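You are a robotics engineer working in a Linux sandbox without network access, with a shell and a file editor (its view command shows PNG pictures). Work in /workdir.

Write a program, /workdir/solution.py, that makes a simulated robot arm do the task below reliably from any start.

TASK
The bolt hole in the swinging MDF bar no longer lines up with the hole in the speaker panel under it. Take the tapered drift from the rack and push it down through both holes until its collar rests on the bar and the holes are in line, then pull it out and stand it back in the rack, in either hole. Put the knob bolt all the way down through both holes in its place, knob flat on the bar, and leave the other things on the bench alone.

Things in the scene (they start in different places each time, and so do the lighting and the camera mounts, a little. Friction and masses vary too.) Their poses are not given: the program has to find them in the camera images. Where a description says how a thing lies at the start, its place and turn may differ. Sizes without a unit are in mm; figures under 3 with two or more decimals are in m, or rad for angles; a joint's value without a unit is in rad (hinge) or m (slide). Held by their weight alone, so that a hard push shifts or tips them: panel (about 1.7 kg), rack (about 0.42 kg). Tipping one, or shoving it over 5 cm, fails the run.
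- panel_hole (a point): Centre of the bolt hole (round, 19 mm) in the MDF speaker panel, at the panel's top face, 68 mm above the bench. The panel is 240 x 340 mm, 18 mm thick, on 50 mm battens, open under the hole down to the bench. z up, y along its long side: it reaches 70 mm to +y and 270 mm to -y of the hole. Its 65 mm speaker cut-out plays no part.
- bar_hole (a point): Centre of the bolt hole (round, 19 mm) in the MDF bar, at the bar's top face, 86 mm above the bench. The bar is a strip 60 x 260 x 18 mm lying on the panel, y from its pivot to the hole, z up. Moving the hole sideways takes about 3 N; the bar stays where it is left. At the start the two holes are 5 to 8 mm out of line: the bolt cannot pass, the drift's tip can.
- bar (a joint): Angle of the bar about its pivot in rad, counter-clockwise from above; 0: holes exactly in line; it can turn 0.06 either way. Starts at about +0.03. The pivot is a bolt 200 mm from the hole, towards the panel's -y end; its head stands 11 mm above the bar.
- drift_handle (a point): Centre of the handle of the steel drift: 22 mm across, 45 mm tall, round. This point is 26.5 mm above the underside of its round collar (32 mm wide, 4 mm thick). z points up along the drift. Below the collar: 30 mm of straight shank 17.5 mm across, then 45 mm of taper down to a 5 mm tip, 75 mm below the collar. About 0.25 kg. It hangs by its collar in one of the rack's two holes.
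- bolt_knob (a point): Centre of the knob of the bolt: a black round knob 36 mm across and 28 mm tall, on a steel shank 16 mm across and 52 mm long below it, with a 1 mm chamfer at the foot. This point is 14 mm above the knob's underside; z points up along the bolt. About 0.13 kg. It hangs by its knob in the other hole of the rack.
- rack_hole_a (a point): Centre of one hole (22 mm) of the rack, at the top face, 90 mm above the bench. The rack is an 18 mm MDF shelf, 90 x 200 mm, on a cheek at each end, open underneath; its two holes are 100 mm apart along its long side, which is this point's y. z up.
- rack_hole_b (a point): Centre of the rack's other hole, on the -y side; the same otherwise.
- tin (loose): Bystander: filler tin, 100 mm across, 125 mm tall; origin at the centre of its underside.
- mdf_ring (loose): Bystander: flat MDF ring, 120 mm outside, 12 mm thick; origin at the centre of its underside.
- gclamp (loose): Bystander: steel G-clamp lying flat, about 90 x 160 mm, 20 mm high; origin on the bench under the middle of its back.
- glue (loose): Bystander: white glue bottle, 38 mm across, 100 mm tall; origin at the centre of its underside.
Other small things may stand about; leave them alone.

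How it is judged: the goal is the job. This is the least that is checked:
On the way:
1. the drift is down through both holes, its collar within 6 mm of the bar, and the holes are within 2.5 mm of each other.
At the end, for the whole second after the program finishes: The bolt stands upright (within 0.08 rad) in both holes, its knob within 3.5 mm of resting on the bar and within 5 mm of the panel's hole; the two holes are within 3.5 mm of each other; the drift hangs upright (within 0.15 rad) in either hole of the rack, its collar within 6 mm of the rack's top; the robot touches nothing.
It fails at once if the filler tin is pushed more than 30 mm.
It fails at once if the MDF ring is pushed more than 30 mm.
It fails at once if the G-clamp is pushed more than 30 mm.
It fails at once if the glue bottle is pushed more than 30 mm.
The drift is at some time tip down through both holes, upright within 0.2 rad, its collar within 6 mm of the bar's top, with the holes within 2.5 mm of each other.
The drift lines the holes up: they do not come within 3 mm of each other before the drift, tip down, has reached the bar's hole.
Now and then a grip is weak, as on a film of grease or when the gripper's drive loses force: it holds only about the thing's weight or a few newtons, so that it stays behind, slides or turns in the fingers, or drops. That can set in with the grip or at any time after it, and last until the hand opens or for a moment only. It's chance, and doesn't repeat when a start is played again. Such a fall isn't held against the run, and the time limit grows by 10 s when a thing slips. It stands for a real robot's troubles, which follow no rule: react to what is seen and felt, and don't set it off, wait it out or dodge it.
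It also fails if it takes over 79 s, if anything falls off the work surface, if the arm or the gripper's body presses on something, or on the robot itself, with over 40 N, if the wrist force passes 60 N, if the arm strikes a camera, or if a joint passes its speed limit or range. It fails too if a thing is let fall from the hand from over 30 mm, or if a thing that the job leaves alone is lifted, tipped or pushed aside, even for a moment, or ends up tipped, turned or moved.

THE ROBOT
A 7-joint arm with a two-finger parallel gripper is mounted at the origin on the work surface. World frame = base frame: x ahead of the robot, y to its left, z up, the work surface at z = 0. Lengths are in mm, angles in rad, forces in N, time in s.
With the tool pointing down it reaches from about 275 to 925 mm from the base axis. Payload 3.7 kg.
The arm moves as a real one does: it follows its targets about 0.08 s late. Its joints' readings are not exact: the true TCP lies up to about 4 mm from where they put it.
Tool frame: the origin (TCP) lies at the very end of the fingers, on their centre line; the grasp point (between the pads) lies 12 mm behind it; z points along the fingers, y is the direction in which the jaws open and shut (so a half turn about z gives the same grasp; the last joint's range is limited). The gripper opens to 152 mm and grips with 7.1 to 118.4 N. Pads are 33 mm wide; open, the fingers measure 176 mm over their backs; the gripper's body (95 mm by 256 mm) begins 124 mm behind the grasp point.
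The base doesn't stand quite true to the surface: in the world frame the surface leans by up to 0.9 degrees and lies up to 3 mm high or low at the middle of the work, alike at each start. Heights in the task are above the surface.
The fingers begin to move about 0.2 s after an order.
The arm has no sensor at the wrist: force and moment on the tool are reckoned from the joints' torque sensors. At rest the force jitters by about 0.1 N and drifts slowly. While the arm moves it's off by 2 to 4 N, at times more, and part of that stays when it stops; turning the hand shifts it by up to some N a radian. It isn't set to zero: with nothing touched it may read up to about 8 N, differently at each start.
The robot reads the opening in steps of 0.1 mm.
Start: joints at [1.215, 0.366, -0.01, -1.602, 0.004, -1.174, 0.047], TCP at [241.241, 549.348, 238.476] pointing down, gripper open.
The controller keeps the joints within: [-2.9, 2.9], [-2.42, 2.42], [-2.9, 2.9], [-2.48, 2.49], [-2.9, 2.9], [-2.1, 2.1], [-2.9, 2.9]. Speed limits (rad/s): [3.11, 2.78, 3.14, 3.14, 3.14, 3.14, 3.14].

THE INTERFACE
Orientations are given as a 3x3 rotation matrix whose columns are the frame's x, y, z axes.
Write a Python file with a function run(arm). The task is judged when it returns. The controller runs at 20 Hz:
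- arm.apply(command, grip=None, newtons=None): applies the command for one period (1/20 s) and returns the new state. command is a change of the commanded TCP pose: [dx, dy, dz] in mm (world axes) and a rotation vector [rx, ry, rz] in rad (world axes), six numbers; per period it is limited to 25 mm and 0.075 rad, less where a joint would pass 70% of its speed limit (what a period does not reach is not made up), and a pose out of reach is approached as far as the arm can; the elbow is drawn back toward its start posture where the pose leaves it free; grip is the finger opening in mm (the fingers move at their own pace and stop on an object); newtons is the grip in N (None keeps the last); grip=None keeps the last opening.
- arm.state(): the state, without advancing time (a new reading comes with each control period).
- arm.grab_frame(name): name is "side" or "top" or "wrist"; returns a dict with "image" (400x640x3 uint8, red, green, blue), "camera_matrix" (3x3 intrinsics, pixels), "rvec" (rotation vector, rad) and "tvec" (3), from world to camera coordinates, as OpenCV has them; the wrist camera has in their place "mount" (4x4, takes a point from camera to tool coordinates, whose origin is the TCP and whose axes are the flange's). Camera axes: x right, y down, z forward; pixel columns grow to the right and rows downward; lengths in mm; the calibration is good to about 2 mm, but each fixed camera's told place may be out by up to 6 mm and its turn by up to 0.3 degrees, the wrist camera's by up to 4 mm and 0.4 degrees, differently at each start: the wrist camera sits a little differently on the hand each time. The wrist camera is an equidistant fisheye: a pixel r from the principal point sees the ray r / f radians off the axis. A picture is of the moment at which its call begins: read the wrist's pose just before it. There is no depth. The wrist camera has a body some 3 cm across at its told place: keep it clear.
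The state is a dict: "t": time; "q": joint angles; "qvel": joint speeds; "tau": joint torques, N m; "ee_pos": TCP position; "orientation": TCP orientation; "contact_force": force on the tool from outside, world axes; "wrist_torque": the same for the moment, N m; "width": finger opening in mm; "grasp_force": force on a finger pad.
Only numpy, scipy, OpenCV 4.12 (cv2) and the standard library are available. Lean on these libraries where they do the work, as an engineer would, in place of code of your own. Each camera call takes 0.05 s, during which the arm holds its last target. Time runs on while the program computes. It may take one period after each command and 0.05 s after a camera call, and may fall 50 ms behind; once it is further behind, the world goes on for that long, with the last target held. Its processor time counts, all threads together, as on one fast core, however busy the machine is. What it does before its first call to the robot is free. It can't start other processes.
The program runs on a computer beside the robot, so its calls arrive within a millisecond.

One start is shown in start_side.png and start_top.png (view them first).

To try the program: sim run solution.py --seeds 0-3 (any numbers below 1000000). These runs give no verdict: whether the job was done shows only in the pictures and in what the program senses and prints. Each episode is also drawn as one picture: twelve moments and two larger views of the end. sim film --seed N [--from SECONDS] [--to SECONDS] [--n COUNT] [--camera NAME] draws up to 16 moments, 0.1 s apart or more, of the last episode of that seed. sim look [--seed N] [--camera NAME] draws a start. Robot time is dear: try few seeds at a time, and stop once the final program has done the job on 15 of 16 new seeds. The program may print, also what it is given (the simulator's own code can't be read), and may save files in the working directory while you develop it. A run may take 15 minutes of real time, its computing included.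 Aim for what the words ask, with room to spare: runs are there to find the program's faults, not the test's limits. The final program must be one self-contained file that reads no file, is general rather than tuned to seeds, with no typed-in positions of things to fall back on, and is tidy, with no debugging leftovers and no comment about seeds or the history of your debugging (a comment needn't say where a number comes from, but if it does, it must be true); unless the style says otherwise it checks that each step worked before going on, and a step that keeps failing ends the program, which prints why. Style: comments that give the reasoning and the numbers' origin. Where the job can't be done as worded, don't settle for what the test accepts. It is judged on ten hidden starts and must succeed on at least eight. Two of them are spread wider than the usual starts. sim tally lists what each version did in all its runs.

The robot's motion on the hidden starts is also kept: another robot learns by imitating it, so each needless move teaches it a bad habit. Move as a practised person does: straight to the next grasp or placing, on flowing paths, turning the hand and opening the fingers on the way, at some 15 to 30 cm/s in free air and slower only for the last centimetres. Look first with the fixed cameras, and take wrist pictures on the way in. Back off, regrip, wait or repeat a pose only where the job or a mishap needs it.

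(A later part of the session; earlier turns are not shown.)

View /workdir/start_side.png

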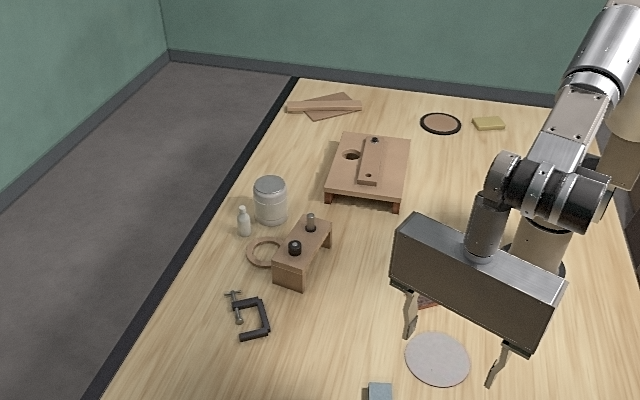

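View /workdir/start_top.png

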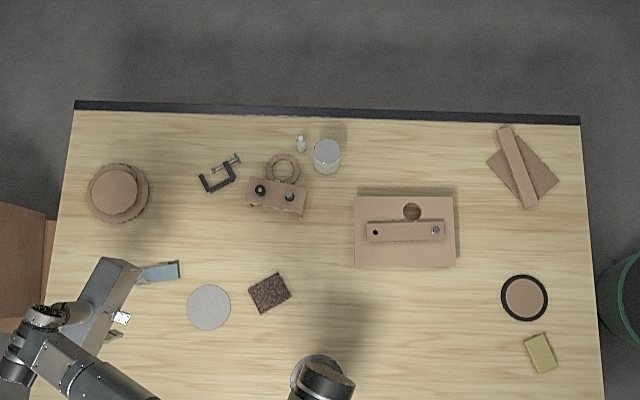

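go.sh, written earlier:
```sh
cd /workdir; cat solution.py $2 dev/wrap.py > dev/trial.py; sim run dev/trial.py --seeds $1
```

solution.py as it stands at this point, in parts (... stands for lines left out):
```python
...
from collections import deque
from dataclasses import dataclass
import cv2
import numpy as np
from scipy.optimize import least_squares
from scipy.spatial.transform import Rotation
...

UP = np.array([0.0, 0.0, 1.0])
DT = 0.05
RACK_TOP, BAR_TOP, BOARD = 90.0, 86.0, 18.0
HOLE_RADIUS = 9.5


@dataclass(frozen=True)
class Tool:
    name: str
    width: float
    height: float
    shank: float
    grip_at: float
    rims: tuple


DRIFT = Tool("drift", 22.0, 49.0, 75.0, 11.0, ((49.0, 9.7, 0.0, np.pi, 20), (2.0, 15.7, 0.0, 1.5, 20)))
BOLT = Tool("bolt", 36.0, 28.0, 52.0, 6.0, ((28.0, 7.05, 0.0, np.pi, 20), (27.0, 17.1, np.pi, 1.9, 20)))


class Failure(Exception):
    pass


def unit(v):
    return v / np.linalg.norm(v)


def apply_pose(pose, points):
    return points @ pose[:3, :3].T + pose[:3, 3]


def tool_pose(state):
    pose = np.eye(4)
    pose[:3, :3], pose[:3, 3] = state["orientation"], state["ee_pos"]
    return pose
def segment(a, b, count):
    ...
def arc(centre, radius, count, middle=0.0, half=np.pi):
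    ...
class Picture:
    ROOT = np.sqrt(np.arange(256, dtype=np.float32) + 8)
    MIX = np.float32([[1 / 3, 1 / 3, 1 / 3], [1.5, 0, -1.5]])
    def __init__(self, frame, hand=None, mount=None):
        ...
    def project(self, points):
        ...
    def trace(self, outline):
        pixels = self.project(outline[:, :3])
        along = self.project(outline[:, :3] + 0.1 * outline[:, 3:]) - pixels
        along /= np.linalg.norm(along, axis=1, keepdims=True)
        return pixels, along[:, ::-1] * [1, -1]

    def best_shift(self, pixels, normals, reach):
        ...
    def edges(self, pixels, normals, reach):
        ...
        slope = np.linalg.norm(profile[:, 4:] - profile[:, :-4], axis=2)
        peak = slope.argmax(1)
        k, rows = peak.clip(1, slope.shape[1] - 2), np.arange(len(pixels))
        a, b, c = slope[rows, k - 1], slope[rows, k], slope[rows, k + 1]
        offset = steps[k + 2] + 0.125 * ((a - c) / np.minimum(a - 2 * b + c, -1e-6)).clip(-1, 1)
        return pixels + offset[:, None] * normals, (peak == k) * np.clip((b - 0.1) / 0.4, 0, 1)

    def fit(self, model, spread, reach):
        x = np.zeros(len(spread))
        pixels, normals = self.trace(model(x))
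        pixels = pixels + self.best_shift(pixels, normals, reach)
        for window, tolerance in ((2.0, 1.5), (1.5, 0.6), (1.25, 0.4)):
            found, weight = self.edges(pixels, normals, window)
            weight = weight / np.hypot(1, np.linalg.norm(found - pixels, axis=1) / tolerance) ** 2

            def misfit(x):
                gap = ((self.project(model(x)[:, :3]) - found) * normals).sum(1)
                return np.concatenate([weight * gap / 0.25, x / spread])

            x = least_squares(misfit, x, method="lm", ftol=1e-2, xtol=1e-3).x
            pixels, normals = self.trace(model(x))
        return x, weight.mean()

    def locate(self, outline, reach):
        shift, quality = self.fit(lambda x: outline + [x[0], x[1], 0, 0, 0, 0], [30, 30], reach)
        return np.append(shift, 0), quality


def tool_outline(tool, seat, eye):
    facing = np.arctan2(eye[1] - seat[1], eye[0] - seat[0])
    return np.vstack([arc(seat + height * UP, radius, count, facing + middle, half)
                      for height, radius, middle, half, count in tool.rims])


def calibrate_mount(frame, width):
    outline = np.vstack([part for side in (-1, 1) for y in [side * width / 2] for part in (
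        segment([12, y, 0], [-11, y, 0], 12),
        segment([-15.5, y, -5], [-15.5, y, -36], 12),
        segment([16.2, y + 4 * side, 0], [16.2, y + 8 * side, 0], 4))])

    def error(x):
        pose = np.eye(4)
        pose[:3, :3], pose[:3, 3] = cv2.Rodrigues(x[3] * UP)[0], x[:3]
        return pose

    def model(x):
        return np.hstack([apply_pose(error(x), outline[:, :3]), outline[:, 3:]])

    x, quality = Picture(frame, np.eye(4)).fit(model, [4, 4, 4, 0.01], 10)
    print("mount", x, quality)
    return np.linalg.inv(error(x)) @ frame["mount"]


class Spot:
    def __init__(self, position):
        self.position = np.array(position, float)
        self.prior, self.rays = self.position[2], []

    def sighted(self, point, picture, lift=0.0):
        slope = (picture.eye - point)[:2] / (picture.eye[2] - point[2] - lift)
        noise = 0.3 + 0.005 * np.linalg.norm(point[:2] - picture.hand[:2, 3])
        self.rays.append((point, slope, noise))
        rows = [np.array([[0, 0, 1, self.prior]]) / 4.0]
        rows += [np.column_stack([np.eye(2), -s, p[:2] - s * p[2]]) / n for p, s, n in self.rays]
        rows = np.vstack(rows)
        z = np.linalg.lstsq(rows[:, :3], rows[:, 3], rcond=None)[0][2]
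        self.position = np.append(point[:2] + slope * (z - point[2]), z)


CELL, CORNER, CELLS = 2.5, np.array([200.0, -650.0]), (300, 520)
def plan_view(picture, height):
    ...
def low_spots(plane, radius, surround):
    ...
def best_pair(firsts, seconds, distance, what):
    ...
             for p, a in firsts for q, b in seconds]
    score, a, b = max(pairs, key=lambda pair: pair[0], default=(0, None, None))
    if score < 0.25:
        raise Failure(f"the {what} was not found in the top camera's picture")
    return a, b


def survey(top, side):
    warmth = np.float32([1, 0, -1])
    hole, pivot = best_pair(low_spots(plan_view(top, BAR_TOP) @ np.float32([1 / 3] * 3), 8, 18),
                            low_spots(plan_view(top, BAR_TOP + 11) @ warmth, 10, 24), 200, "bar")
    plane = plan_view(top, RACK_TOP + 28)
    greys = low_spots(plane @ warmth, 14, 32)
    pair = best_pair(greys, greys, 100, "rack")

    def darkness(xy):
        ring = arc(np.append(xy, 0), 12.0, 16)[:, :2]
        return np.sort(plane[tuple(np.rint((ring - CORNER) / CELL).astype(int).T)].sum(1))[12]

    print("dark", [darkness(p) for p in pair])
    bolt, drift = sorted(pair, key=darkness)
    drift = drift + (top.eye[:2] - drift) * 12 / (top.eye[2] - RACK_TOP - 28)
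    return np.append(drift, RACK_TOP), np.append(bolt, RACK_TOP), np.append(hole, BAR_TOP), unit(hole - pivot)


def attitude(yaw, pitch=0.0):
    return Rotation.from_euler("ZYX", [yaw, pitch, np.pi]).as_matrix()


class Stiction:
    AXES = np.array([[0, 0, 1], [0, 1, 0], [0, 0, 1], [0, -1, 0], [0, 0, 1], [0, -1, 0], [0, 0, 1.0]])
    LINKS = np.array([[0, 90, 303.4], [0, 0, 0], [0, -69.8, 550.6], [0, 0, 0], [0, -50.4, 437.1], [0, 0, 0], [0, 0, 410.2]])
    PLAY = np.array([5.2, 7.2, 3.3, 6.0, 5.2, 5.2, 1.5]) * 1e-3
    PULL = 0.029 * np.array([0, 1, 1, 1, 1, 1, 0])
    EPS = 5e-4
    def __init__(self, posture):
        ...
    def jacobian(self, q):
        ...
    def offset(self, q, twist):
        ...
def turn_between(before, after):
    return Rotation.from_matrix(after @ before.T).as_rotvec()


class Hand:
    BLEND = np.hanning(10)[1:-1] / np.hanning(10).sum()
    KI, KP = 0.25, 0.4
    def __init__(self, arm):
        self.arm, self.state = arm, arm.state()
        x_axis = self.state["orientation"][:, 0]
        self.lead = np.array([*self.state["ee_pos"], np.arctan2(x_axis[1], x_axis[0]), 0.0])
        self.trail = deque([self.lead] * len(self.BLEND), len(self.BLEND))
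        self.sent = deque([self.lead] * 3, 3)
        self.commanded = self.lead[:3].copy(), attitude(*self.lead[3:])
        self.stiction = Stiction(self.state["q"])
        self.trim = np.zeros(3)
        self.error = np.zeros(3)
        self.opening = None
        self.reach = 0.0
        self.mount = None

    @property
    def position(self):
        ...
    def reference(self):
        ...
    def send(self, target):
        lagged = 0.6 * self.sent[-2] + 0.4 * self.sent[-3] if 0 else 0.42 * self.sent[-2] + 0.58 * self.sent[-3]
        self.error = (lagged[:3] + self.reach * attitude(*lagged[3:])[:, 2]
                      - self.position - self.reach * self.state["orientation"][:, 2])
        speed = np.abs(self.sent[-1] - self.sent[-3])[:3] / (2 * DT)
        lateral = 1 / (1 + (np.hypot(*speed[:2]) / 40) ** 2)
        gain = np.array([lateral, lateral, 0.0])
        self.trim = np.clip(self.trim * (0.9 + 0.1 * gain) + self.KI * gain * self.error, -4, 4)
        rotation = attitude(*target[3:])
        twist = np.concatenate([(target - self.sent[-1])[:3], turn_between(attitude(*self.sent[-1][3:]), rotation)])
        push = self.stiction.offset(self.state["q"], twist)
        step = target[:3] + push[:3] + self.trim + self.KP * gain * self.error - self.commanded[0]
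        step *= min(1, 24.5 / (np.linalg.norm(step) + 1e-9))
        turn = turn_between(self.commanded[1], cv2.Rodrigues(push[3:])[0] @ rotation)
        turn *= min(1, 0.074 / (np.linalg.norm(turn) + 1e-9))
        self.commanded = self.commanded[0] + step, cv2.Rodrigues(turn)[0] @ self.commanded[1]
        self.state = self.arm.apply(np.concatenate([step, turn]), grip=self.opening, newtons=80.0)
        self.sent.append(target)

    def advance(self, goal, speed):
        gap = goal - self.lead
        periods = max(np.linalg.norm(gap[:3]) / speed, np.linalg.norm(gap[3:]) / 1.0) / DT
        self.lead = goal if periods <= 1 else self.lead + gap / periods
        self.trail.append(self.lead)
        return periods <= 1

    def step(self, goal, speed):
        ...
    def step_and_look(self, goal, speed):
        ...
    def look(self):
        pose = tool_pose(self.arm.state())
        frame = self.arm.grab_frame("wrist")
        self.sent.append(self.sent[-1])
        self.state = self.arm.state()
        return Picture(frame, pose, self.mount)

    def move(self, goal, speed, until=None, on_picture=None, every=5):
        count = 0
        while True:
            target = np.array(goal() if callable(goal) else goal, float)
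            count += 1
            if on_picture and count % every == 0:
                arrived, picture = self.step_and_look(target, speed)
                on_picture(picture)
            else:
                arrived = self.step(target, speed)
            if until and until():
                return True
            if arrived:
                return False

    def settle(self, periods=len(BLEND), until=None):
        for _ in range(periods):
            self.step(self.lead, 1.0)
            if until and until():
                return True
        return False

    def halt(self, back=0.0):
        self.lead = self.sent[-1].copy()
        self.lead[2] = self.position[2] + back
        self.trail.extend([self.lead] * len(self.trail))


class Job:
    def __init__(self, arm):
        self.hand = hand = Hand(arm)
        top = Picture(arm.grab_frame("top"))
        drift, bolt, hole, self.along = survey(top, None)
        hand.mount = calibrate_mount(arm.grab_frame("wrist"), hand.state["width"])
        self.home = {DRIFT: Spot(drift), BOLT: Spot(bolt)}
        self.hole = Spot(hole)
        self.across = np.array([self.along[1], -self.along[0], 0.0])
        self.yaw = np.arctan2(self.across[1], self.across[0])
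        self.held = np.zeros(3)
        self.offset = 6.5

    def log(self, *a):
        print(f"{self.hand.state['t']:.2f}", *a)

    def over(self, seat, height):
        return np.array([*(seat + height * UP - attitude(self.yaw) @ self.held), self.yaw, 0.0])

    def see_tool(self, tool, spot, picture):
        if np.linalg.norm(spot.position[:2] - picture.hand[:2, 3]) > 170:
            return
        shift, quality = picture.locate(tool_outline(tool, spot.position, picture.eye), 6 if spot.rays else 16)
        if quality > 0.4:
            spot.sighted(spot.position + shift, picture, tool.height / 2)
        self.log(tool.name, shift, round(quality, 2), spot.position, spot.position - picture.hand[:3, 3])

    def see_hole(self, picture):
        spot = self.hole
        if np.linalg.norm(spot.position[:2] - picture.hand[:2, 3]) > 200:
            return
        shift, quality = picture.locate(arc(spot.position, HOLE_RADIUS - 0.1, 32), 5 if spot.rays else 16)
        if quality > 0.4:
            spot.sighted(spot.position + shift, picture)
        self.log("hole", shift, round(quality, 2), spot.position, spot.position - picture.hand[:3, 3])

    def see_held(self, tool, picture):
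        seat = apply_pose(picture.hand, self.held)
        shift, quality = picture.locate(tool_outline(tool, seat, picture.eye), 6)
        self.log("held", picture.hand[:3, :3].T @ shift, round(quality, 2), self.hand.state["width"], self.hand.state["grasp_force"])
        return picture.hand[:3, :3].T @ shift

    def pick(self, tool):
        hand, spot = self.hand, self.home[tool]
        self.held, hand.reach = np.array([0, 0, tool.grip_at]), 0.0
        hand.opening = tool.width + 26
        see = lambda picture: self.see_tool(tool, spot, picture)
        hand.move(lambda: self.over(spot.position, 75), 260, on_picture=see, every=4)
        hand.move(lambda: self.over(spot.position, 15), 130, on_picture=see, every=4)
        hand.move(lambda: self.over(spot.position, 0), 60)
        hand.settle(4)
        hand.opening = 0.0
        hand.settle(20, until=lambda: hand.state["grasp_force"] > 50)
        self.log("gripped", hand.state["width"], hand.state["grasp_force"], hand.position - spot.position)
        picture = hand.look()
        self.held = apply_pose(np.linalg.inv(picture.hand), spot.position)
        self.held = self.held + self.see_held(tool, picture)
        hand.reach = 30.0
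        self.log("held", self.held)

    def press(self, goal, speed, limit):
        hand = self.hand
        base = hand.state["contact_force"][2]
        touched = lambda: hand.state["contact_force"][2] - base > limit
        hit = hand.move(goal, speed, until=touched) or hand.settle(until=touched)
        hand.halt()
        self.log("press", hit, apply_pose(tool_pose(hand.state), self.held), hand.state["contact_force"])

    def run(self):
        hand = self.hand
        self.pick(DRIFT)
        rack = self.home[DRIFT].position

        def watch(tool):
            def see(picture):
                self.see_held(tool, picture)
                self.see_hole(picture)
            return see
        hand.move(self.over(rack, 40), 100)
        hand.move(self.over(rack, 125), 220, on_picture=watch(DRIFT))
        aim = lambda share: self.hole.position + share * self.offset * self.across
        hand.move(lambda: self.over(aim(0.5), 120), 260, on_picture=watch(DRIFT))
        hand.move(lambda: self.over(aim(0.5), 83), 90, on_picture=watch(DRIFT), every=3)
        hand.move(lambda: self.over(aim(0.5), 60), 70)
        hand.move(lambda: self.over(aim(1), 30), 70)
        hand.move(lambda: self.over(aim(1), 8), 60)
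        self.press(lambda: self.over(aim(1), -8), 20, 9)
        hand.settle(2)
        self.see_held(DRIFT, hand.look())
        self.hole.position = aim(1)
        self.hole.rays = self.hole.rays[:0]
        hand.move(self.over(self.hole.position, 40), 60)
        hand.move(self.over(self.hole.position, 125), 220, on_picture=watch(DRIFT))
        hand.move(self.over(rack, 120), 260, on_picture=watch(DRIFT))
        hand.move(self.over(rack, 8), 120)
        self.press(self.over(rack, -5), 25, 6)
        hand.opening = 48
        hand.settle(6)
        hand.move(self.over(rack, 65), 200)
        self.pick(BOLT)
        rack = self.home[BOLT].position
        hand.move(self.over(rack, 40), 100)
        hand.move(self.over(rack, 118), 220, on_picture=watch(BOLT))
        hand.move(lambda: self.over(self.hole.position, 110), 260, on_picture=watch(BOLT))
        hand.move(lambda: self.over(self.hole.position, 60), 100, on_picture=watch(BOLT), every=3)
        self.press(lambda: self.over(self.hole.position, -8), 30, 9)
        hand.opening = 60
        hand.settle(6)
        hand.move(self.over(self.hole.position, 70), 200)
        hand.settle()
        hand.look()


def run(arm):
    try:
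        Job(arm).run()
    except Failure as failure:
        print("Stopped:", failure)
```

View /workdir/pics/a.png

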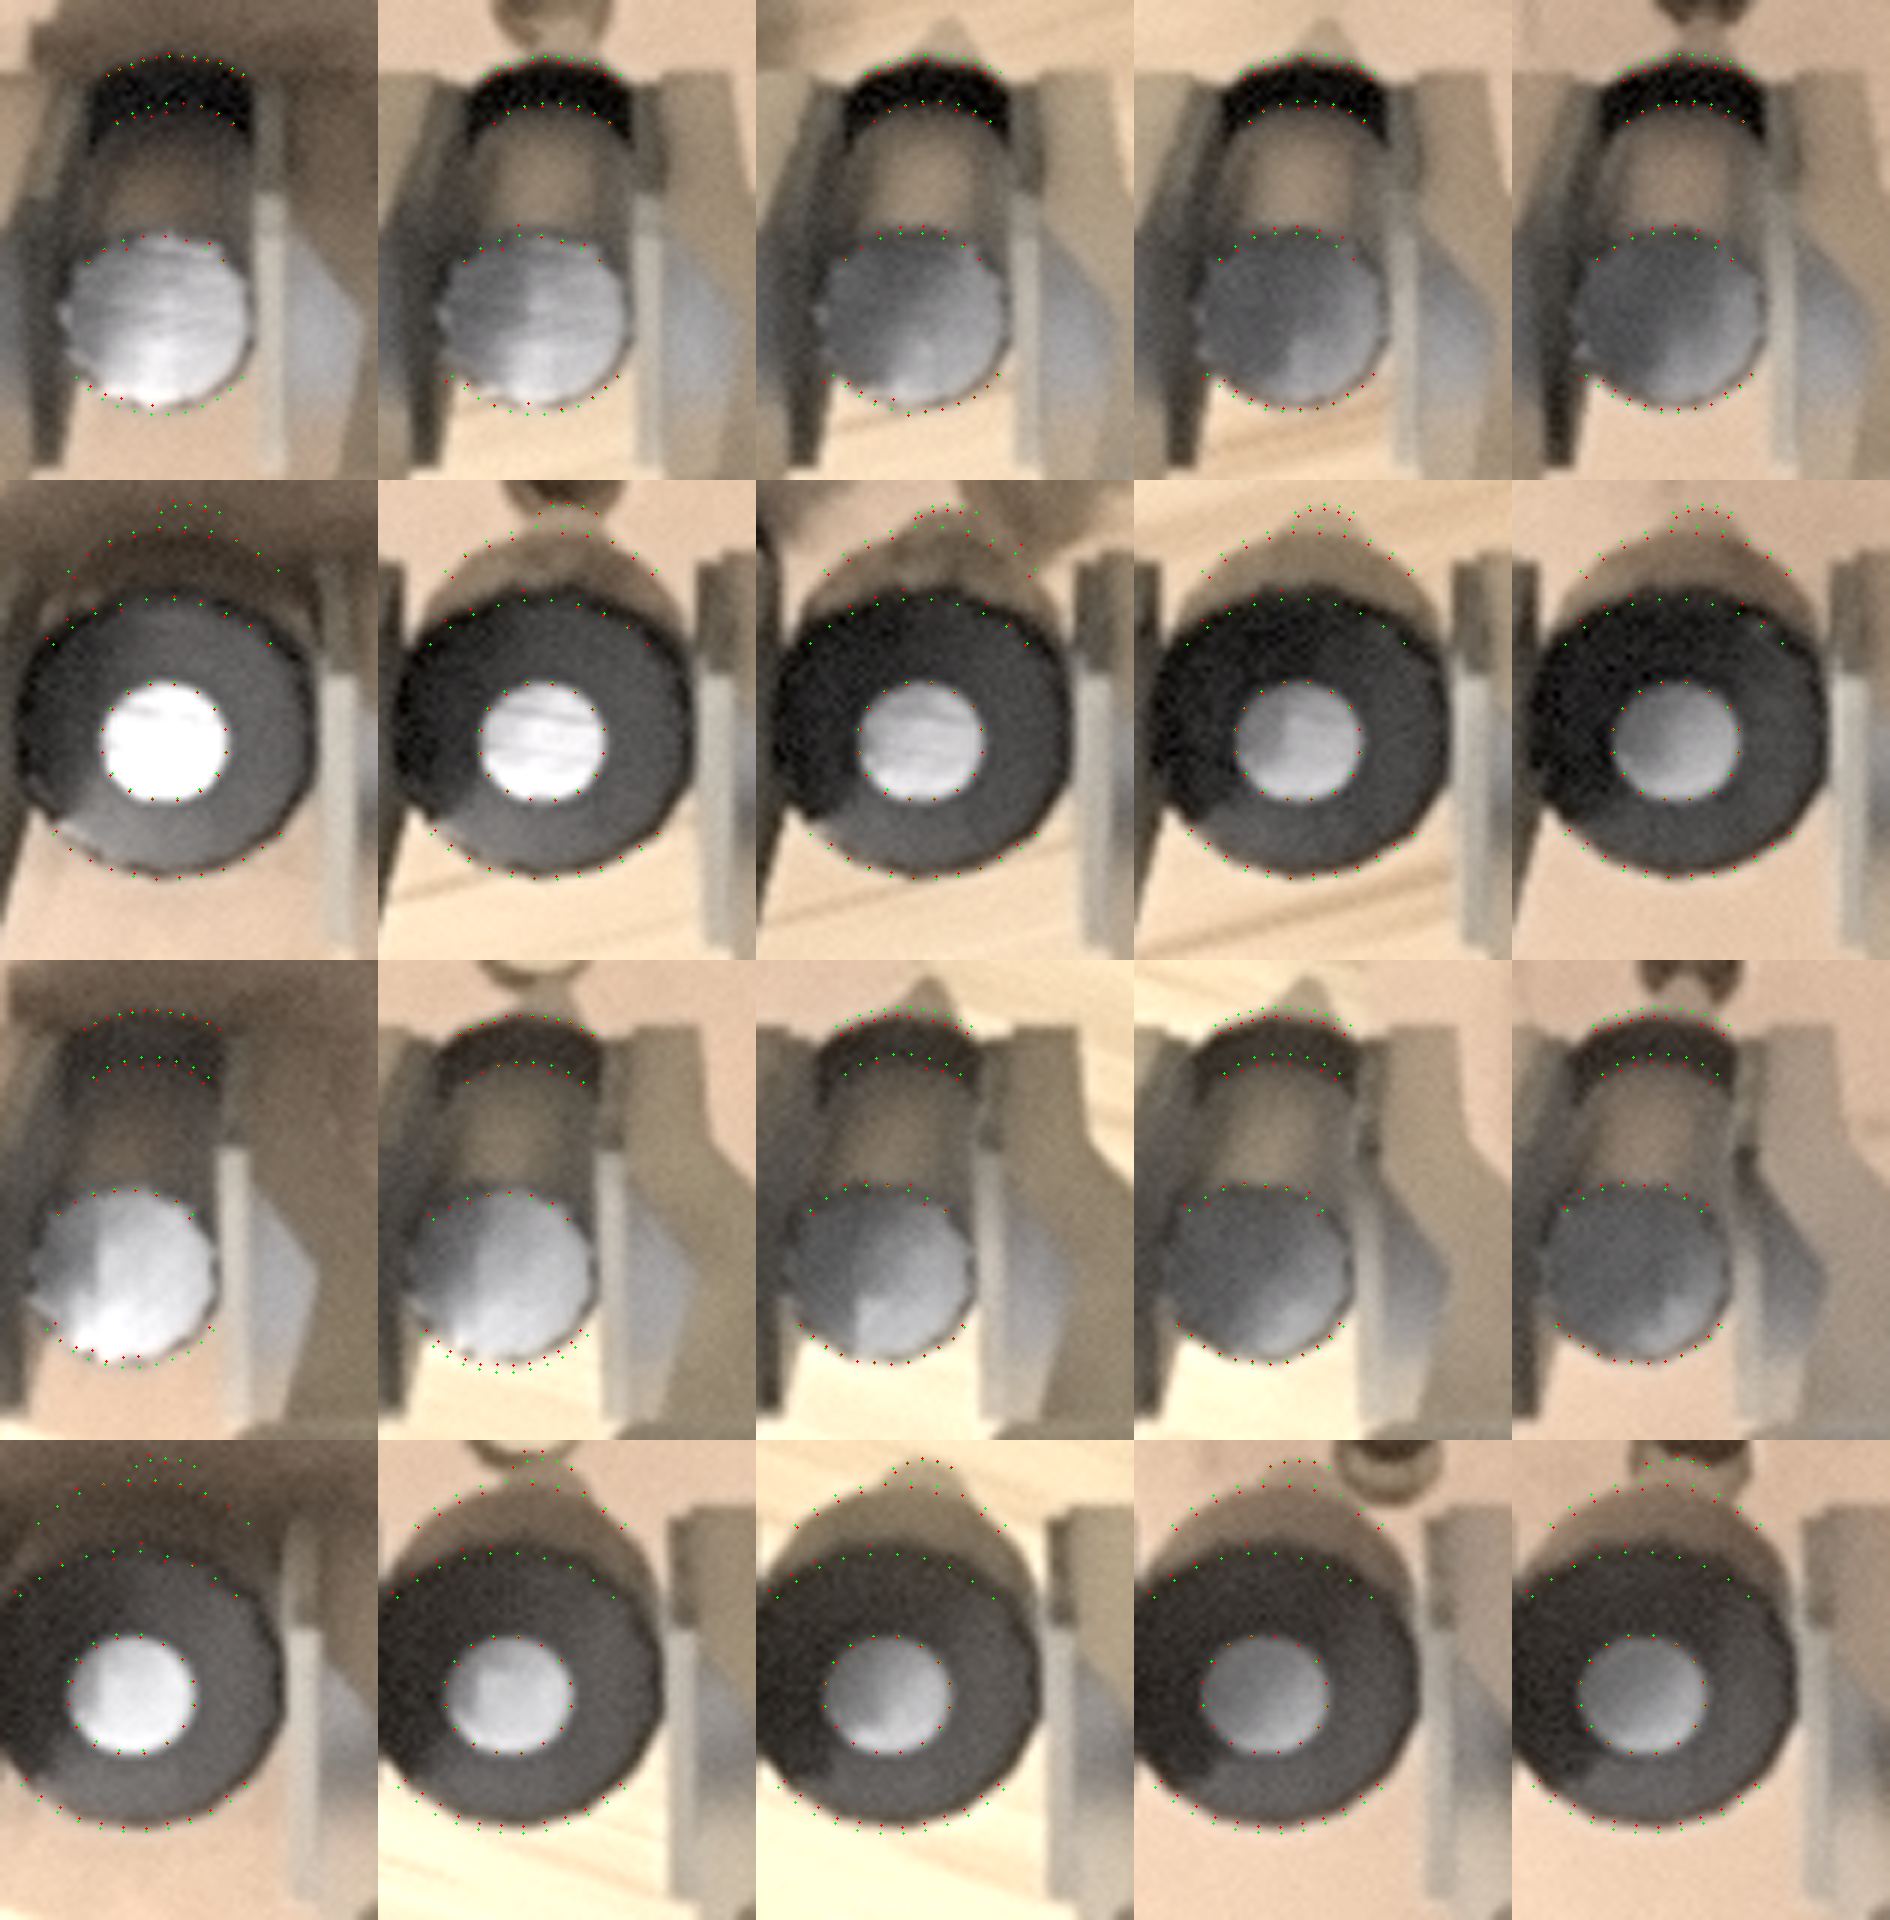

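```bash
cd /workdir; python3 - <<'E'
s=open('solution.py').read()
s=s.replace('EPS = 5e-4','EPS = 1e-3').replace('KI, KP = 0.25, 0.4','KI, KP = 0.2, 0.3').replace('0.6 * self.sent[-2] + 0.4 * self.sent[-3] if 0 else ','').replace('newtons=80.0','newtons=25.0')
s=s.replace('''        periods = max(np.linalg.norm(gap[:3]) / speed, np.linalg.norm(gap[3:]) / 1.0) / DT
''','''        periods = np.ceil(max(np.linalg.norm(gap[:3]) / speed, np.linalg.norm(gap[3:]) / 1.0) / DT - 0.2)
''')
a=s.index('@dataclass');b=s.index('class Failure')
s=s[:a]+'''@dataclass(frozen=True)
class Tool:
    name: str
    width: float
    height: float
    shank: float
    grip_at: float
    entry_speed: float
    centring: tuple
    rims: tuple
    held_rims: tuple


DRIFT = Tool("drift", 22.0, 49.0, 75.0, 13.0, 70.0, (15.0, 45.0),
             ((49.0, 9.8, 0.0, np.pi, 20), (4.0, 15.8, 0.0, 1.5, 20)),
             ((48.6, 10.4, np.pi, 1.0, 12), (49.0, 10.0, 0.0, 0.9, 8), (4.0, 15.8, 0.0, 0.6, 12),
              (4.0, 10.6, 0.0, 0.8, 8), (-75.0, 2.5, 0.0, 1.2, 3)))
BOLT = Tool("bolt", 36.0, 28.0, 52.0, 7.0, 45.0, (3.0, 15.0),
            ((28.0, 7.05, 0.0, np.pi, 20), (27.0, 17.1, np.pi, 1.9, 20)),
            ((28.0, 7.05, 0.0, np.pi, 16), (27.0, 17.1, np.pi, 0.9, 10), (26.0, 17.5, 0.0, 0.9, 10),
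             (1.0, 17.1, 0.0, 0.9, 10), (-51.0, 7.6, 0.0, 0.7, 4)))


'''+s[b:]
s=s.replace('''class Failure(Exception):
    pass
''','''class Failure(Exception):
    pass


class Lost(Exception):
    pass
''')
s=s.replace('''        pixels = pixels + self.best_shift(pixels, normals, reach)
''','''        if reach:
            pixels = pixels + self.best_shift(pixels, normals, reach)
''')
s=s.replace('''    def fit(self''','''    def sample(self, pixels):
        return cv2.remap(self.tones, pixels.astype(np.float32), None, cv2.INTER_LINEAR)

    def support(self, outlines):
        pixels, normals = self.trace(outlines)
        step = self.sample(pixels + 0.8 * normals) - self.sample(pixels - 0.8 * normals)
        return np.tanh(np.hypot(step[..., 0], step[..., 1]) / 0.8).mean(-1)

    def fit(self''')
s=s.replace('''        pixels = self.project(outline[:, :3])
        along = self.project(outline[:, :3] + 0.1 * outline[:, 3:]) - pixels
        along /= np.linalg.norm(along, axis=1, keepdims=True)
        return pixels, along[:, ::-1] * [1, -1]''','''        pixels = self.project(outline[..., :3])
        along = self.project(outline[..., :3] + 0.1 * outline[..., 3:]) - pixels
        along /= np.linalg.norm(along, axis=-1, keepdims=True)
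        return pixels, along[..., ::-1] * [1, -1]''')
a=s.index('def tool_outline');b=s.index('def calibrate_mount')
s=s[:a]+'''def rim_outline(rims, seat, facing=0.0):
    return np.vstack([arc(seat + height * UP, radius, count, facing + middle, half)
                      for height, radius, middle, half, count in rims])


def tool_outline(tool, seat, eye):
    return rim_outline(tool.rims, seat, np.arctan2(eye[1] - seat[1], eye[0] - seat[0]))


def placed(outline, rotation, origin):
    return np.hstack([outline[:, :3] @ rotation.T + origin, outline[:, 3:] @ rotation.T])


class Grip:
    def __init__(self, tool, seat, tilt=0.0):
        self.tool, self.seat, self.tilt = tool, np.array(seat, float), tilt
        self.slipped = False
        self.rims = rim_outline(tool.held_rims, np.zeros(3))

    def moved(self, x):
        pads = np.array([0.0, 0.0, -15.0])
        turn = cv2.Rodrigues(np.array([0.0, x[3], 0.0]))[0]
        return pads + turn @ (self.seat - pads) + x[:3], self.tilt + x[3]

    def outline(self, hand, x):
        seat, tilt = self.moved(x)
        return placed(self.rims, hand[:3, :3] @ attitude(0.0, tilt), apply_pose(hand, seat))

    def centre(self, picture):
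        x, quality = picture.fit(lambda x: self.outline(picture.hand, [x[0], x[1], 0, 0]), [1, 1], 3)
        if quality > 0.25:
            self.seat[1] *= 0.0
            self.seat[:2] += [0.6 * x[0], 0.6 * x[1]]
        print("   centre", x, quality, self.seat)

    def watch(self, picture):
        slides, turns = np.arange(-12.0, self.tool.height - self.seat[2], 1.5), np.arange(-0.48, 0.5, 0.04)
        turned = np.array([self.outline(picture.hand, [0, 0, 0, turn]) for turn in turns])
        down = np.outer(slides, np.append(picture.hand[:3, 2], np.zeros(3)))
        score = picture.support((turned[:, None] + down[:, None]).reshape(-1, len(self.rims), 6))
        score = score.reshape(len(turns), -1) - 0.06 * np.tanh(np.hypot(turns[:, None] / 0.08, slides / 4))
        i, j = np.unravel_index(score.argmax(), score.shape)
        start = np.array([0, 0, slides[j], turns[i]])
        x, quality = picture.fit(lambda x: self.outline(picture.hand, start + x), [0.3, 0.5, 4, 0.05], 0)
        x = x + start
        print("   held", x, round(score.max(), 2), round(score[12, 8], 2), round(quality, 2))
        if abs(x[2]) > 3.5 or abs(x[3]) > 0.05:
            self.seat, self.tilt = self.moved(x * [0, 0, 1, 1])
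            self.slipped = True


def hole_offset(picture, centre, across, limits):
    shifts = np.arange(*limits, 0.1)
    rim = arc(centre, HOLE_RADIUS, 9, np.arctan2(-across[1], -across[0]), 0.6)[:, :3] + shifts[:, None, None] * across

    def rise(depth):
        inside, outside = (picture.sample(picture.project(rim - depth * UP + side * across)) for side in (0.7, -0.7))
        return (inside - outside)[..., 0].mean(1)

    score = rise(BOARD) - rise(2 * BOARD)
    return shifts[score.argmax()], score.max()


'''+s[b:]
s=s.replace('''    return Rotation.from_euler("ZYX", [yaw, pitch, np.pi]).as_matrix()''','''    cy, sy, cp, sp = np.cos(yaw), np.sin(yaw), np.cos(pitch), np.sin(pitch)
    return np.array([[cy * cp, sy, -cy * sp], [sy * cp, -cy, -sy * sp], [-sp, 0.0, -cp]])''')
s=s.replace('''        self.prior, self.rays = self.position[2], []
''','''        self.prior, self.rays = self.position[2], []
        self.spread, self.offset, self.seen_from = 4.0, 0.0, np.inf

    def touched(self, point):
        self.position = np.array(point)
        self.prior, self.spread, self.rays = point[2], 0.7, []
''').replace('self.prior]]) / 4.0]','self.prior]]) / self.spread]').replace('''        noise = 0.3 + 0.005 * np.linalg.norm(point[:2] - picture.hand[:2, 3])
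''','''        self.seen_from = np.linalg.norm(point[:2] - picture.hand[:2, 3])
        noise = 0.3 + 0.005 * self.seen_from
''')
s=s.replace('''    print("dark", [darkness(p) for p in pair])\n''','').replace('survey(top, side)','survey(top)')
a=s.index('    def move(');b=s.index('def run(arm)')
s=s[:a]+'''    def move(self, goal, speed, until=None, on_picture=None, every=5):
        while True:
            target = goal() if callable(goal) else goal
            if on_picture and self.state["t"] - self.looked > every * DT - 0.01:
                arrived, picture = self.step_and_look(target, speed)
                on_picture(picture)
            else:
                arrived = self.step(target, speed)
            if until and until():
                return True
            if arrived:
                return False

    def settle(self, periods=len(BLEND), until=None):
        for _ in range(periods):
            self.step(self.lead, 1.0)
            if until and until():
                return True
        return False

    def stop(self):
        self.lead = self.reference() + 1.5 * (self.sent[-1] - self.sent[-2])
        self.trail.extend([self.lead] * len(self.trail))

    def recoil(self, rise):
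        self.lead = self.sent[-1].copy()
        self.lead[2] = self.position[2] + rise
        self.trail.extend([self.lead] * len(self.trail))


FAST, CRUISE_HEIGHT = 270.0, 140.0


def flat_distance(a, b):
    return np.hypot(a[0] - b[0], a[1] - b[1])


class Job:
    def __init__(self, arm):
        self.hand = hand = Hand(arm)
        top = Picture(arm.grab_frame("top"))
        drift, bolt, hole, along = survey(top)
        hand.mount = calibrate_mount(arm.grab_frame("wrist"), hand.state["width"])
        self.rack = [Spot(drift), Spot(bolt)]
        self.place = {DRIFT: self.rack[0], BOLT: self.rack[1]}
        self.bar = Spot(hole)
        self.bar.offset = 6.5
        self.across = np.array([along[1], -along[0], 0.0])
        self.yaw = np.arctan2(self.across[1], self.across[0])
        self.grip = None

    def log(self, *a):
        print(f"{self.hand.state['t']:.2f}", *a)

    def above(self, point, height):
        return np.array([*(point + height * UP), self.yaw, 0.0])

    def holding_at(self, point, height):
        grip = self.grip
        return np.array([*(point + height * UP - attitude(self.yaw, grip.tilt) @ grip.seat), self.yaw, grip.tilt])

    def seat(self):
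        return apply_pose(tool_pose(self.hand.state), self.grip.seat)

    def see_tool(self, tool, picture):
        spot = self.place[tool]
        if flat_distance(spot.position, picture.hand[:3, 3]) > 150:
            return False
        shift, quality = picture.locate(tool_outline(tool, spot.position, picture.eye), 7 if spot.rays else 18)
        if quality > 0.4:
            spot.sighted(spot.position + shift, picture, tool.height / 2)
        self.log(tool.name, shift, round(quality, 2), spot.position, round(spot.seen_from))
        return quality > 0.4

    def see_hole(self, spot, picture):
        distance = flat_distance(spot.position, picture.hand[:3, 3])
        tip = apply_pose(picture.hand, self.grip.seat)[2] - self.grip.tool.shank
        if distance > 200 or tip < spot.position[2] + 14:
            return
        radius = 9.4 if spot is self.bar else 10.9
        shift, quality = picture.locate(arc(spot.position, radius, 32), 16 if spot.spread > 1 and not spot.rays else 7)
        if quality > 0.45:
            spot.sighted(spot.position + shift, picture)
            if spot is self.bar and distance < 35:
                offset, contrast = hole_offset(picture, spot.position, self.across, (4, 9) if spot.spread > 1 else (-2.5, 5))
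                if contrast > 0.4:
                    spot.offset = offset
                self.log("offset", offset, contrast)
        self.log("hole", shift, round(quality, 2), spot.position, round(distance), round(tip - spot.position[2]))

    def check_held(self):
        if self.hand.state["width"] < self.grip.tool.width - 3.5:
            raise Lost
        return False

    def grasp(self, tool):
        hand, spot = self.hand, self.place[tool]
        hand.reach, hand.opening = 0.0, tool.width + 26
        seen = []
        see = lambda picture: seen.append(self.see_tool(tool, picture))
        if flat_distance(hand.lead, spot.position) > 15:
            hand.move(lambda: self.above(spot.position, 75), FAST, until=lambda: flat_distance(hand.lead, spot.position) < 110)
            hand.move(lambda: self.above(spot.position, 70), FAST, on_picture=see, every=4)
            hand.move(lambda: self.above(spot.position, tool.height + 4), 130, on_picture=see, every=3)
        for _ in range(12):
            if any(seen) and spot.seen_from < 40 and hand.state["width"] > tool.width + 15:
                break
            see(hand.step_and_look(self.above(spot.position, hand.lead[2] - spot.position[2]), 100)[1])
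        else:
            raise Lost
        hand.move(lambda: self.above(spot.position, tool.grip_at + 12), 130, on_picture=see, every=4)
        hand.move(self.above(spot.position, tool.grip_at), 80)
        hand.settle(3)
        hand.opening = 0.0
        hand.settle(20, until=lambda: hand.state["grasp_force"] > 15 or hand.state["width"] < tool.width + 0.3)
        picture = hand.step_and_look(hand.lead, 1.0)[1]
        self.log("gripped", hand.state["width"], hand.state["grasp_force"], hand.position - spot.position)
        self.grip = Grip(tool, apply_pose(np.linalg.inv(picture.hand), spot.position) * [1, 0, 1])
        self.check_held()
        self.grip.centre(picture)
        hand.reach = 30.0

    def release(self):
        hand, tool = self.hand, self.grip.tool
        hand.opening = tool.width + 26
        hand.settle(20, until=lambda: hand.state["width"] > tool.width + 1)
        self.grip = None

    def withdraw(self, tool):
        hand, spot = self.hand, self.place[tool]
        hand.move(self.above(spot.position, tool.height + 16), 200)

    def draw(self):
        hand, grip = self.hand, self.grip
        spot = self.place[grip.tool]
        slipping = lambda: self.check_held() or grip.slipped
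        if (hand.move(self.holding_at(spot.position, 35), 90, slipping, grip.watch, 5)
                or hand.move(self.holding_at(spot.position, grip.tool.shank + 18), 190, slipping, grip.watch, 5)):
            self.log("slipping")
            hand.stop()
            self.insert(spot)
            self.release()
            return False
        return True

    def carry(self, spot):
        hand, grip = self.hand, self.grip
        tool = grip.tool
        start = self.place[tool].position
        heading, length = unit((spot.position - start) * [1, 1, 0]), flat_distance(spot.position, start)
        height = CRUISE_HEIGHT
        for other, at in self.place.items():
            if other is not tool and 0 < (at.position - start) @ heading < length:
                height = max(height, at.position[2] + other.height + 20)

        def see(picture):
            grip.watch(picture)
            self.see_hole(spot, picture)

        spot.seen_from = np.inf
        for point, every in ((start + 45 * heading, 9), (spot.position - 160 * heading, 9), (spot.position - 55 * heading, 5)):
            if (point - hand.lead[:3]) @ heading > 10:
                hand.move(lambda: self.holding_at(point * [1, 1, 0], height + tool.shank), FAST, self.check_held, see, every)
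        aim = lambda rise: self.holding_at(spot.position + spot.offset / 2 * self.across, tool.shank + rise)
        hand.move(lambda: aim(32), 220, self.check_held, see, 4)
        hand.move(lambda: aim(10), 100, self.check_held, see, 3)
        for _ in range(8):
            if spot.seen_from < 25:
                break
            self.log("wait")
            see(hand.step_and_look(aim(16), 100)[1])

    def insert(self, spot):
        hand, grip = self.hand, self.grip
        tool = grip.tool
        forces = deque([hand.state["contact_force"]], 8)

        def aim(height):
            share = np.interp(tool.shank - height, tool.centring, (0.5, 1.0))
            return self.holding_at(spot.position + share * spot.offset * self.across, height)

        def resisted():
            self.check_held()
            force = hand.state["contact_force"]
            forces.append(force)
            return force[2] - np.median(np.array(forces)[:, 2]) > 8 or force[2] - rest[2] > 18 or np.hypot(*(force - rest)[:2]) > 25

        rest = forces[0]
        legs = [(tool.shank - tool.centring[0], tool.entry_speed), (tool.shank - tool.centring[1], tool.entry_speed),
                (28, tool.entry_speed), (7, 70), (3, 30), (-grip.seat[2] - 3, 15)]
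        stopped = False
        for height, speed in legs:
            if not stopped and aim(height)[2] < hand.lead[2]:
                stopped = hand.move(aim(height), speed, resisted)
        stopped = stopped or hand.settle(until=resisted)
        seat = self.seat()
        hand.recoil(0.4)
        self.log("stopped", stopped, seat - spot.position - spot.offset * self.across, hand.state["contact_force"] - rest)
        if abs(seat[2] - spot.position[2]) > 3.5:
            hand.settle(2)
            grip.watch(hand.look())
            seat = self.seat()
        if seat[2] - spot.position[2] > 5:
            return False
        self.place[tool] = spot
        spot.touched(np.append(seat[:2], spot.position[2] if grip.slipped or not stopped else seat[2]))
        spot.offset = 0.0
        return True

    def put(self, spot):
        hand = self.hand
        self.carry(spot)
        for _ in range(4):
            if self.insert(spot):
                return
            aim = lambda: self.holding_at(spot.position + spot.offset / 2 * self.across, self.grip.tool.shank + 22)
            hand.move(aim(), 90, self.check_held)
            hand.settle(6, self.check_held)
            picture = hand.look()
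            self.grip.watch(picture)
            self.see_hole(spot, picture)
            hand.move(aim(), 60, self.check_held)
        raise Failure(f"the {self.grip.tool.name} does not go down into the hole")

    def transfer(self, tool, spot):
        for _ in range(6):
            try:
                if self.grip and self.grip.slipped:
                    self.release()
                if not self.grip:
                    self.grasp(tool)
                if self.draw():
                    return self.put(spot)
            except Lost:
                self.log("LOST")
                if self.grip is None:
                    raise Failure("lost")
                self.hand.stop()
                self.release()
        raise Failure(f"the {tool.name} keeps slipping")

    def run(self):
        self.transfer(DRIFT, self.bar)
        self.transfer(DRIFT, self.rack[0])
        self.release()
        self.withdraw(DRIFT)
        self.transfer(BOLT, self.bar)
        self.release()
        self.withdraw(BOLT)
        self.hand.settle()
        self.see_tool(BOLT, self.hand.look())


'''+s[b:]
s=s.replace('''        self.state = self.arm.state()
        return Picture''','''        self.state = self.arm.state()
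        self.looked = self.state["t"]
        return Picture''').replace("        self.mount = None\n","        self.mount = None\n        self.looked = 0.0\n")
open('solution.py','w').write(s)
E
bash dev/go.sh 2-3
```

```text
seed 2: ran (23.05 s)
  peaks (forces smoothed over 0.04 s; joint_speed as a share of its limit): {'wrist_N': 25.2, 'joint_speed': 0.19}
  printed:
    mount [-3.62  0.65  0.01  0.  ] 0.8949551467737334
    2.15 drift [-0.92  3.06  0.  ] 0.45 [638.71 174.28  90.  ] 76
    2.40 drift [0.56 0.61 0.  ] 0.55 [639.34 174.87  90.34] 14
    2.70 drift [-0.35  0.75  0.  ] 0.61 [639.57 175.38  92.39] 1
    3.50 gripped 21.46 25.000649392604828 [ 0.7  -0.11 14.88]
       centre [0.06 0.19] 0.47584538553926575 [-0.69  0.11 14.91]
       held [-0.17 -0.48  6.1  -0.01] 0.84 0.57 0.62
    3.85 slipping
    4.45 stopped True [-0.05 -0.09  1.24] [-1.32  2.98 18.41]
    4.80 drift [1.27 0.35 0.  ] 0.51 [640.79 175.64  92.39] 2
    5.65 gripped 21.46 24.99788671731949 [-0.24  0.02 13.86]
       centre [-0.61 -0.06] 0.43656031453052874 [-0.23 -0.03 13.31]
       held [-0.66 -0.18  1.26 -0.01] 0.9 0.9 0.64
       held [-0.8  -0.28  1.87 -0.01] 0.9 0.9 0.48
       held [-0.76 -0.23  1.66 -0.02] 0.91 0.91 0.58
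       held [-0.85 -0.3   1.88 -0.01] 0.93 0.93 0.62
    7.25 hole [-6.2  -1.39  0.  ] 0.78 [488.8  -96.39  86.  ] 158 54
       held [-0.98 -0.16  2.15 -0.01] 0.93 0.93 0.63
    7.55 hole [ 0.82 -0.33  0.  ] 0.56 [489.66 -96.71  86.15] 85 53
       held [-0.72 -0.29  1.37 -0.02] 0.9 0.9 0.66
    7.80 offset 7.099999999999989 2.1732523
    7.80 hole [ 0.04 -0.33  0.  ] 0.62 [489.57 -97.02  85.58] 30 43
    7.90 wait
       held [-0.68 -0.18  1.49 -0.01] 0.94 0.94 0.61
    8.00 offset 7.199999999999989 2.3795586
    8.00 hole [0.36 0.74 0.  ] 0.55 [490.35 -96.45  87.49] 4 24
    9.90 stopped True [ 0.5  -0.01  0.35] [-4.94 -0.27 16.37]
       held [-0.47 -0.22  0.82 -0.02] 0.87 0.87 0.67
       held [-0.64 -0.25  1.06 -0.02] 0.87 0.87 0.63
       held [-0.69 -0.19  1.35 -0.01] 0.92 0.92 0.61
       held [-0.82 -0.38  1.79 -0.01] 0.92 0.92 0.65
       held [-0.76 -0.18  1.53 -0.01] 0.93 0.93 0.67
    11.60 hole [ 0.33 -1.37  0.  ] 0.73 [641.11 174.32  92.27] 161 49
       held [-1.02 -0.28  2.47 -0.01] 0.94 0.94 0.64
    11.90 hole [-0.48  1.2   0.  ] 0.78 [640.63 175.52  92.24] 81 49
       held [-0.88 -0.32  2.01 -0.01] 0.92 0.92 0.6
    12.15 hole [-0.41  0.68  0.  ] 0.74 [640.2  176.21  92.15] 23 39
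    14.05 stopped True [ 0.16 -0.02 -0.41] [-1.8  -1.19 12.11]
    14.70 bolt [0.38 5.2  0.  ] 0.63 [652.88 275.2   90.  ] 100
    15.00 bolt [0.06 1.19 0.  ] 0.26 [652.88 275.2   90.  ] 100
    15.25 bolt [-0.57  0.34  0.  ] 0.5 [652.14 275.62  89.36] 6
    16.20 gripped 35.496 24.99604493379593 [ 0.3  -1.18  6.74]
       centre [-0.49 -0.22] 0.3695439875627684 [-0.88 -0.13  6.75]
       held [-0.54 -0.19  0.44  0.01] 0.77 0.77 0.36
       held [-0.51 -0.21  0.01  0.01] 0.9 0.9 0.47
       held [-0.31 -0.27 -0.24  0.  ] 0.91 0.91 0.47
       held [-0.59 -0.23  0.14  0.01] 0.93 0.93 0.54
    18.00 hole [-1.83  1.11  0.  ] 0.79 [495.99 -97.14  87.84] 199 74
       held [-1.07 -0.34  2.57  0.  ] 0.93 0.93 0.53
    18.35 hole [ 0.28 -1.12  0.  ] 0.63 [496.26 -98.26  87.8 ] 106 74
       held [-0.8  -0.48  1.98  0.  ] 0.89 0.89 0.53
    18.65 hole [ 0.42 -0.15  0.  ] 0.61 [496.67 -98.42  87.75] 39 62
       held [-0.94 -0.45  2.17  0.01] 0.88 0.88 0.49
    18.90 offset 0.7000000000000028 1.3240112
    18.90 hole [0.29 0.14 0.  ] 0.53 [496.97 -98.28  87.79] 5 33
    20.85 stopped True [ 0.06  0.04 -2.62] [-1.74  2.57 26.42]
    21.75 bolt [0.14 0.31 0.  ] 0.53 [497.85 -98.11  85.16] 2
    /workdir/data/r_393_6274.pkl
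seed 3: ran (22.93 s, 0.13 s of it while the program computed)
  peaks (forces smoothed over 0.04 s; joint_speed as a share of its limit): {'wrist_N': 20.07, 'joint_speed': 0.19}
  printed:
    mount [-0.78 -0.42 -2.22 -0.  ] 0.6329785411775707
    2.00 drift [ 8.24 13.75  0.  ] 0.57 [613.26 212.11  90.  ] 76
    2.25 drift [0.45 0.19 0.  ] 0.49 [613.63 212.31  89.59] 18
    2.55 drift [0.26 0.35 0.  ] 0.57 [613.76 212.67  89.18] 1
    3.35 gripped 21.46 25.001569390296936 [ 0.7   0.02 14.75]
       centre [-0.16 -0.37] 0.39510949132268197 [-0.84 -0.22 14.76]
       held [0.01 0.11 0.14 0.  ] 0.77 0.77 0.48
       held [-0.42 -0.36  1.48 -0.  ] 0.71 0.71 0.33
       held [ 0.05  0.28 -0.52 -0.01] 0.8 0.8 0.58
       held [-0.01  0.22 -0.24 -0.01] 0.81 0.81 0.6
       held [-0.08  0.19 -0.04 -0.01] 0.81 0.8 0.61
    5.40 hole [-1.05  3.87  0.  ] 0.77 [ 551.45 -168.63   86.  ] 120 55
       held [ 0.1   0.16 -0.42 -0.01] 0.79 0.79 0.56
    5.70 hole [ 0.17 -0.49  0.  ] 0.72 [ 551.42 -169.21   85.16] 47 53
       held [-0.06  0.1   0.17 -0.  ] 0.81 0.81 0.61
    5.95 hole [0.45 0.16 0.  ] 0.35 [ 551.42 -169.21   85.16] 8 35
    5.95 wait
       held [-0.01  0.14 -0.01 -0.  ] 0.82 0.82 0.58
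    6.05 offset 6.0999999999999925 2.4517918
    6.05 hole [0.32 0.18 0.  ] 0.61 [ 551.8  -169.04   85.46] 4 27
    8.05 stopped True [ 0.45 -0.02 -0.77] [-5.1   0.18 21.75]
       held [ 0.14  0.15 -0.72 -0.  ] 0.7 0.7 0.52
       held [-0.02 -0.06  0.32  0.01] 0.76 0.76 0.55
       held [-0.11  0.04  0.51  0.01] 0.75 0.75 0.46
       held [ 0.08  0.15 -0.25 -0.01] 0.79 0.79 0.62
       held [ 0.02  0.22 -0.33 -0.01] 0.81 0.81 0.61
       held [ 0.15  0.24 -0.78 -0.01] 0.78 0.78 0.57
    10.25 hole [1.7  0.41 0.  ] 0.78 [615.63 212.73  90.23] 120 50
       held [ 0.04  0.27 -0.6  -0.01] 0.81 0.8 0.57
    10.55 hole [-1.02  0.56  0.  ] 0.74 [614.77 213.15  91.1 ] 52 48
       held [ 0.21  0.33 -1.36 -0.01] 0.81 0.81 0.58
    10.80 hole [-0.64 -0.07  0.  ] 0.51 [614.14 213.08  91.15] 11 33
    12.75 stopped True [ 0.03 -0.05 -1.98] [-1.99 -2.61 14.44]
    13.40 bolt [7.66 9.71 0.  ] 0.67 [600.16 312.21  90.  ] 101
    13.70 bolt [-0.01 -0.03  0.  ] 0.45 [600.17 312.17  90.04] 62
    13.95 bolt [-0.7  -0.01  0.  ] 0.67 [599.39 312.18  89.77] 6
    14.90 gripped 35.496 24.995246529579163 [ 1.07 -2.48  6.85]
       centre [-0.19 -0.38] 0.5443917598988421 [-0.98 -0.23  6.85]
       held [ 0.18  0.03 -0.85 -0.04] 0.8 0.79 0.5
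       held [ 0.13 -0.02 -0.47  0.01] 0.88 0.88 0.6
       held [-0.01 -0.01  0.04 -0.  ] 0.85 0.85 0.59
       held [-0.11 -0.12  0.23 -0.  ] 0.89 0.89 0.62
       held [-0.18 -0.08  0.52 -0.  ] 0.89 0.89 0.62
    17.25 hole [-1.65  0.34  0.  ] 0.72 [ 556.69 -168.34   84.69] 143 75
       held [-0.08 -0.11  0.25 -0.  ] 0.89 0.89 0.65
    17.55 hole [ 0.24 -0.76  0.  ] 0.67 [ 556.92 -169.11   84.65] 68 70
       held [-0.13 -0.05  0.46 -0.  ] 0.87 0.87 0.6
    17.80 hole [0.45 1.12 0.  ] 0.3 [ 556.92 -169.11   84.65] 23 51
    17.90 wait
       held [-0.25 -0.02  0.7   0.01] 0.87 0.87 0.61
    18.00 hole [0.52 0.87 0.  ] 0.4 [ 556.92 -169.11   84.65] 2 29
    18.00 wait
       held [-0.26 -0.07  0.72  0.01] 0.85 0.85 0.57
    18.10 hole [0.27 0.89 0.  ] 0.33 [ 556.92 -169.11   84.65] 1 19
    18.10 wait
       held [-0.26 -0.06  0.77  0.01] 0.83 0.83 0.56
    18.20 hole [0.26 1.22 0.  ] 0.3 [ 556.92 -169.11   84.65] 1 14
    18.20 wait
       held [-0.22 -0.04  0.6   0.01] 0.83 0.83 0.58
    18.30 wait
       held [-0.3  -0.11  0.8   0.01] 0.83 0.83 0.56
    18.40 hole [0.56 1.16 0.  ] 0.37 [ 556.92 -169.11   84.65] 2 14
    18.40 wait
       held [-0.08 -0.06  0.37  0.01] 0.83 0.83 0.58
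    18.50 hole [0.08 1.02 0.  ] 0.3 [ 556.92 -169.11   84.65] 1 16
    18.50 wait
       held [-0.15 -0.07  0.47  0.01] 0.84 0.84 0.6
    18.60 hole [0.24 1.07 0.  ] 0.31 [ 556.92 -169.11   84.65] 1 17
    18.60 wait
       held [-0.2  -0.03  0.64  0.01] 0.85 0.85 0.58
    18.70 hole [0.03 1.06 0.  ] 0.29 [ 556.92 -169.11   84.65] 0 18
    20.60 stopped True [0.29 0.23 0.36] [-0.81  0.69 18.83]
    21.50 bolt [ 0.07 -0.26  0.  ] 0.65 [ 557.28 -169.13   85.01] 2
    /workdir/data/r_295_6053.pkl
seed 2 drawn, picture: /workdir/pics/film_19_2.png
seed 3 drawn, picture: /workdir/pics/film_19_3.png
2 run
```

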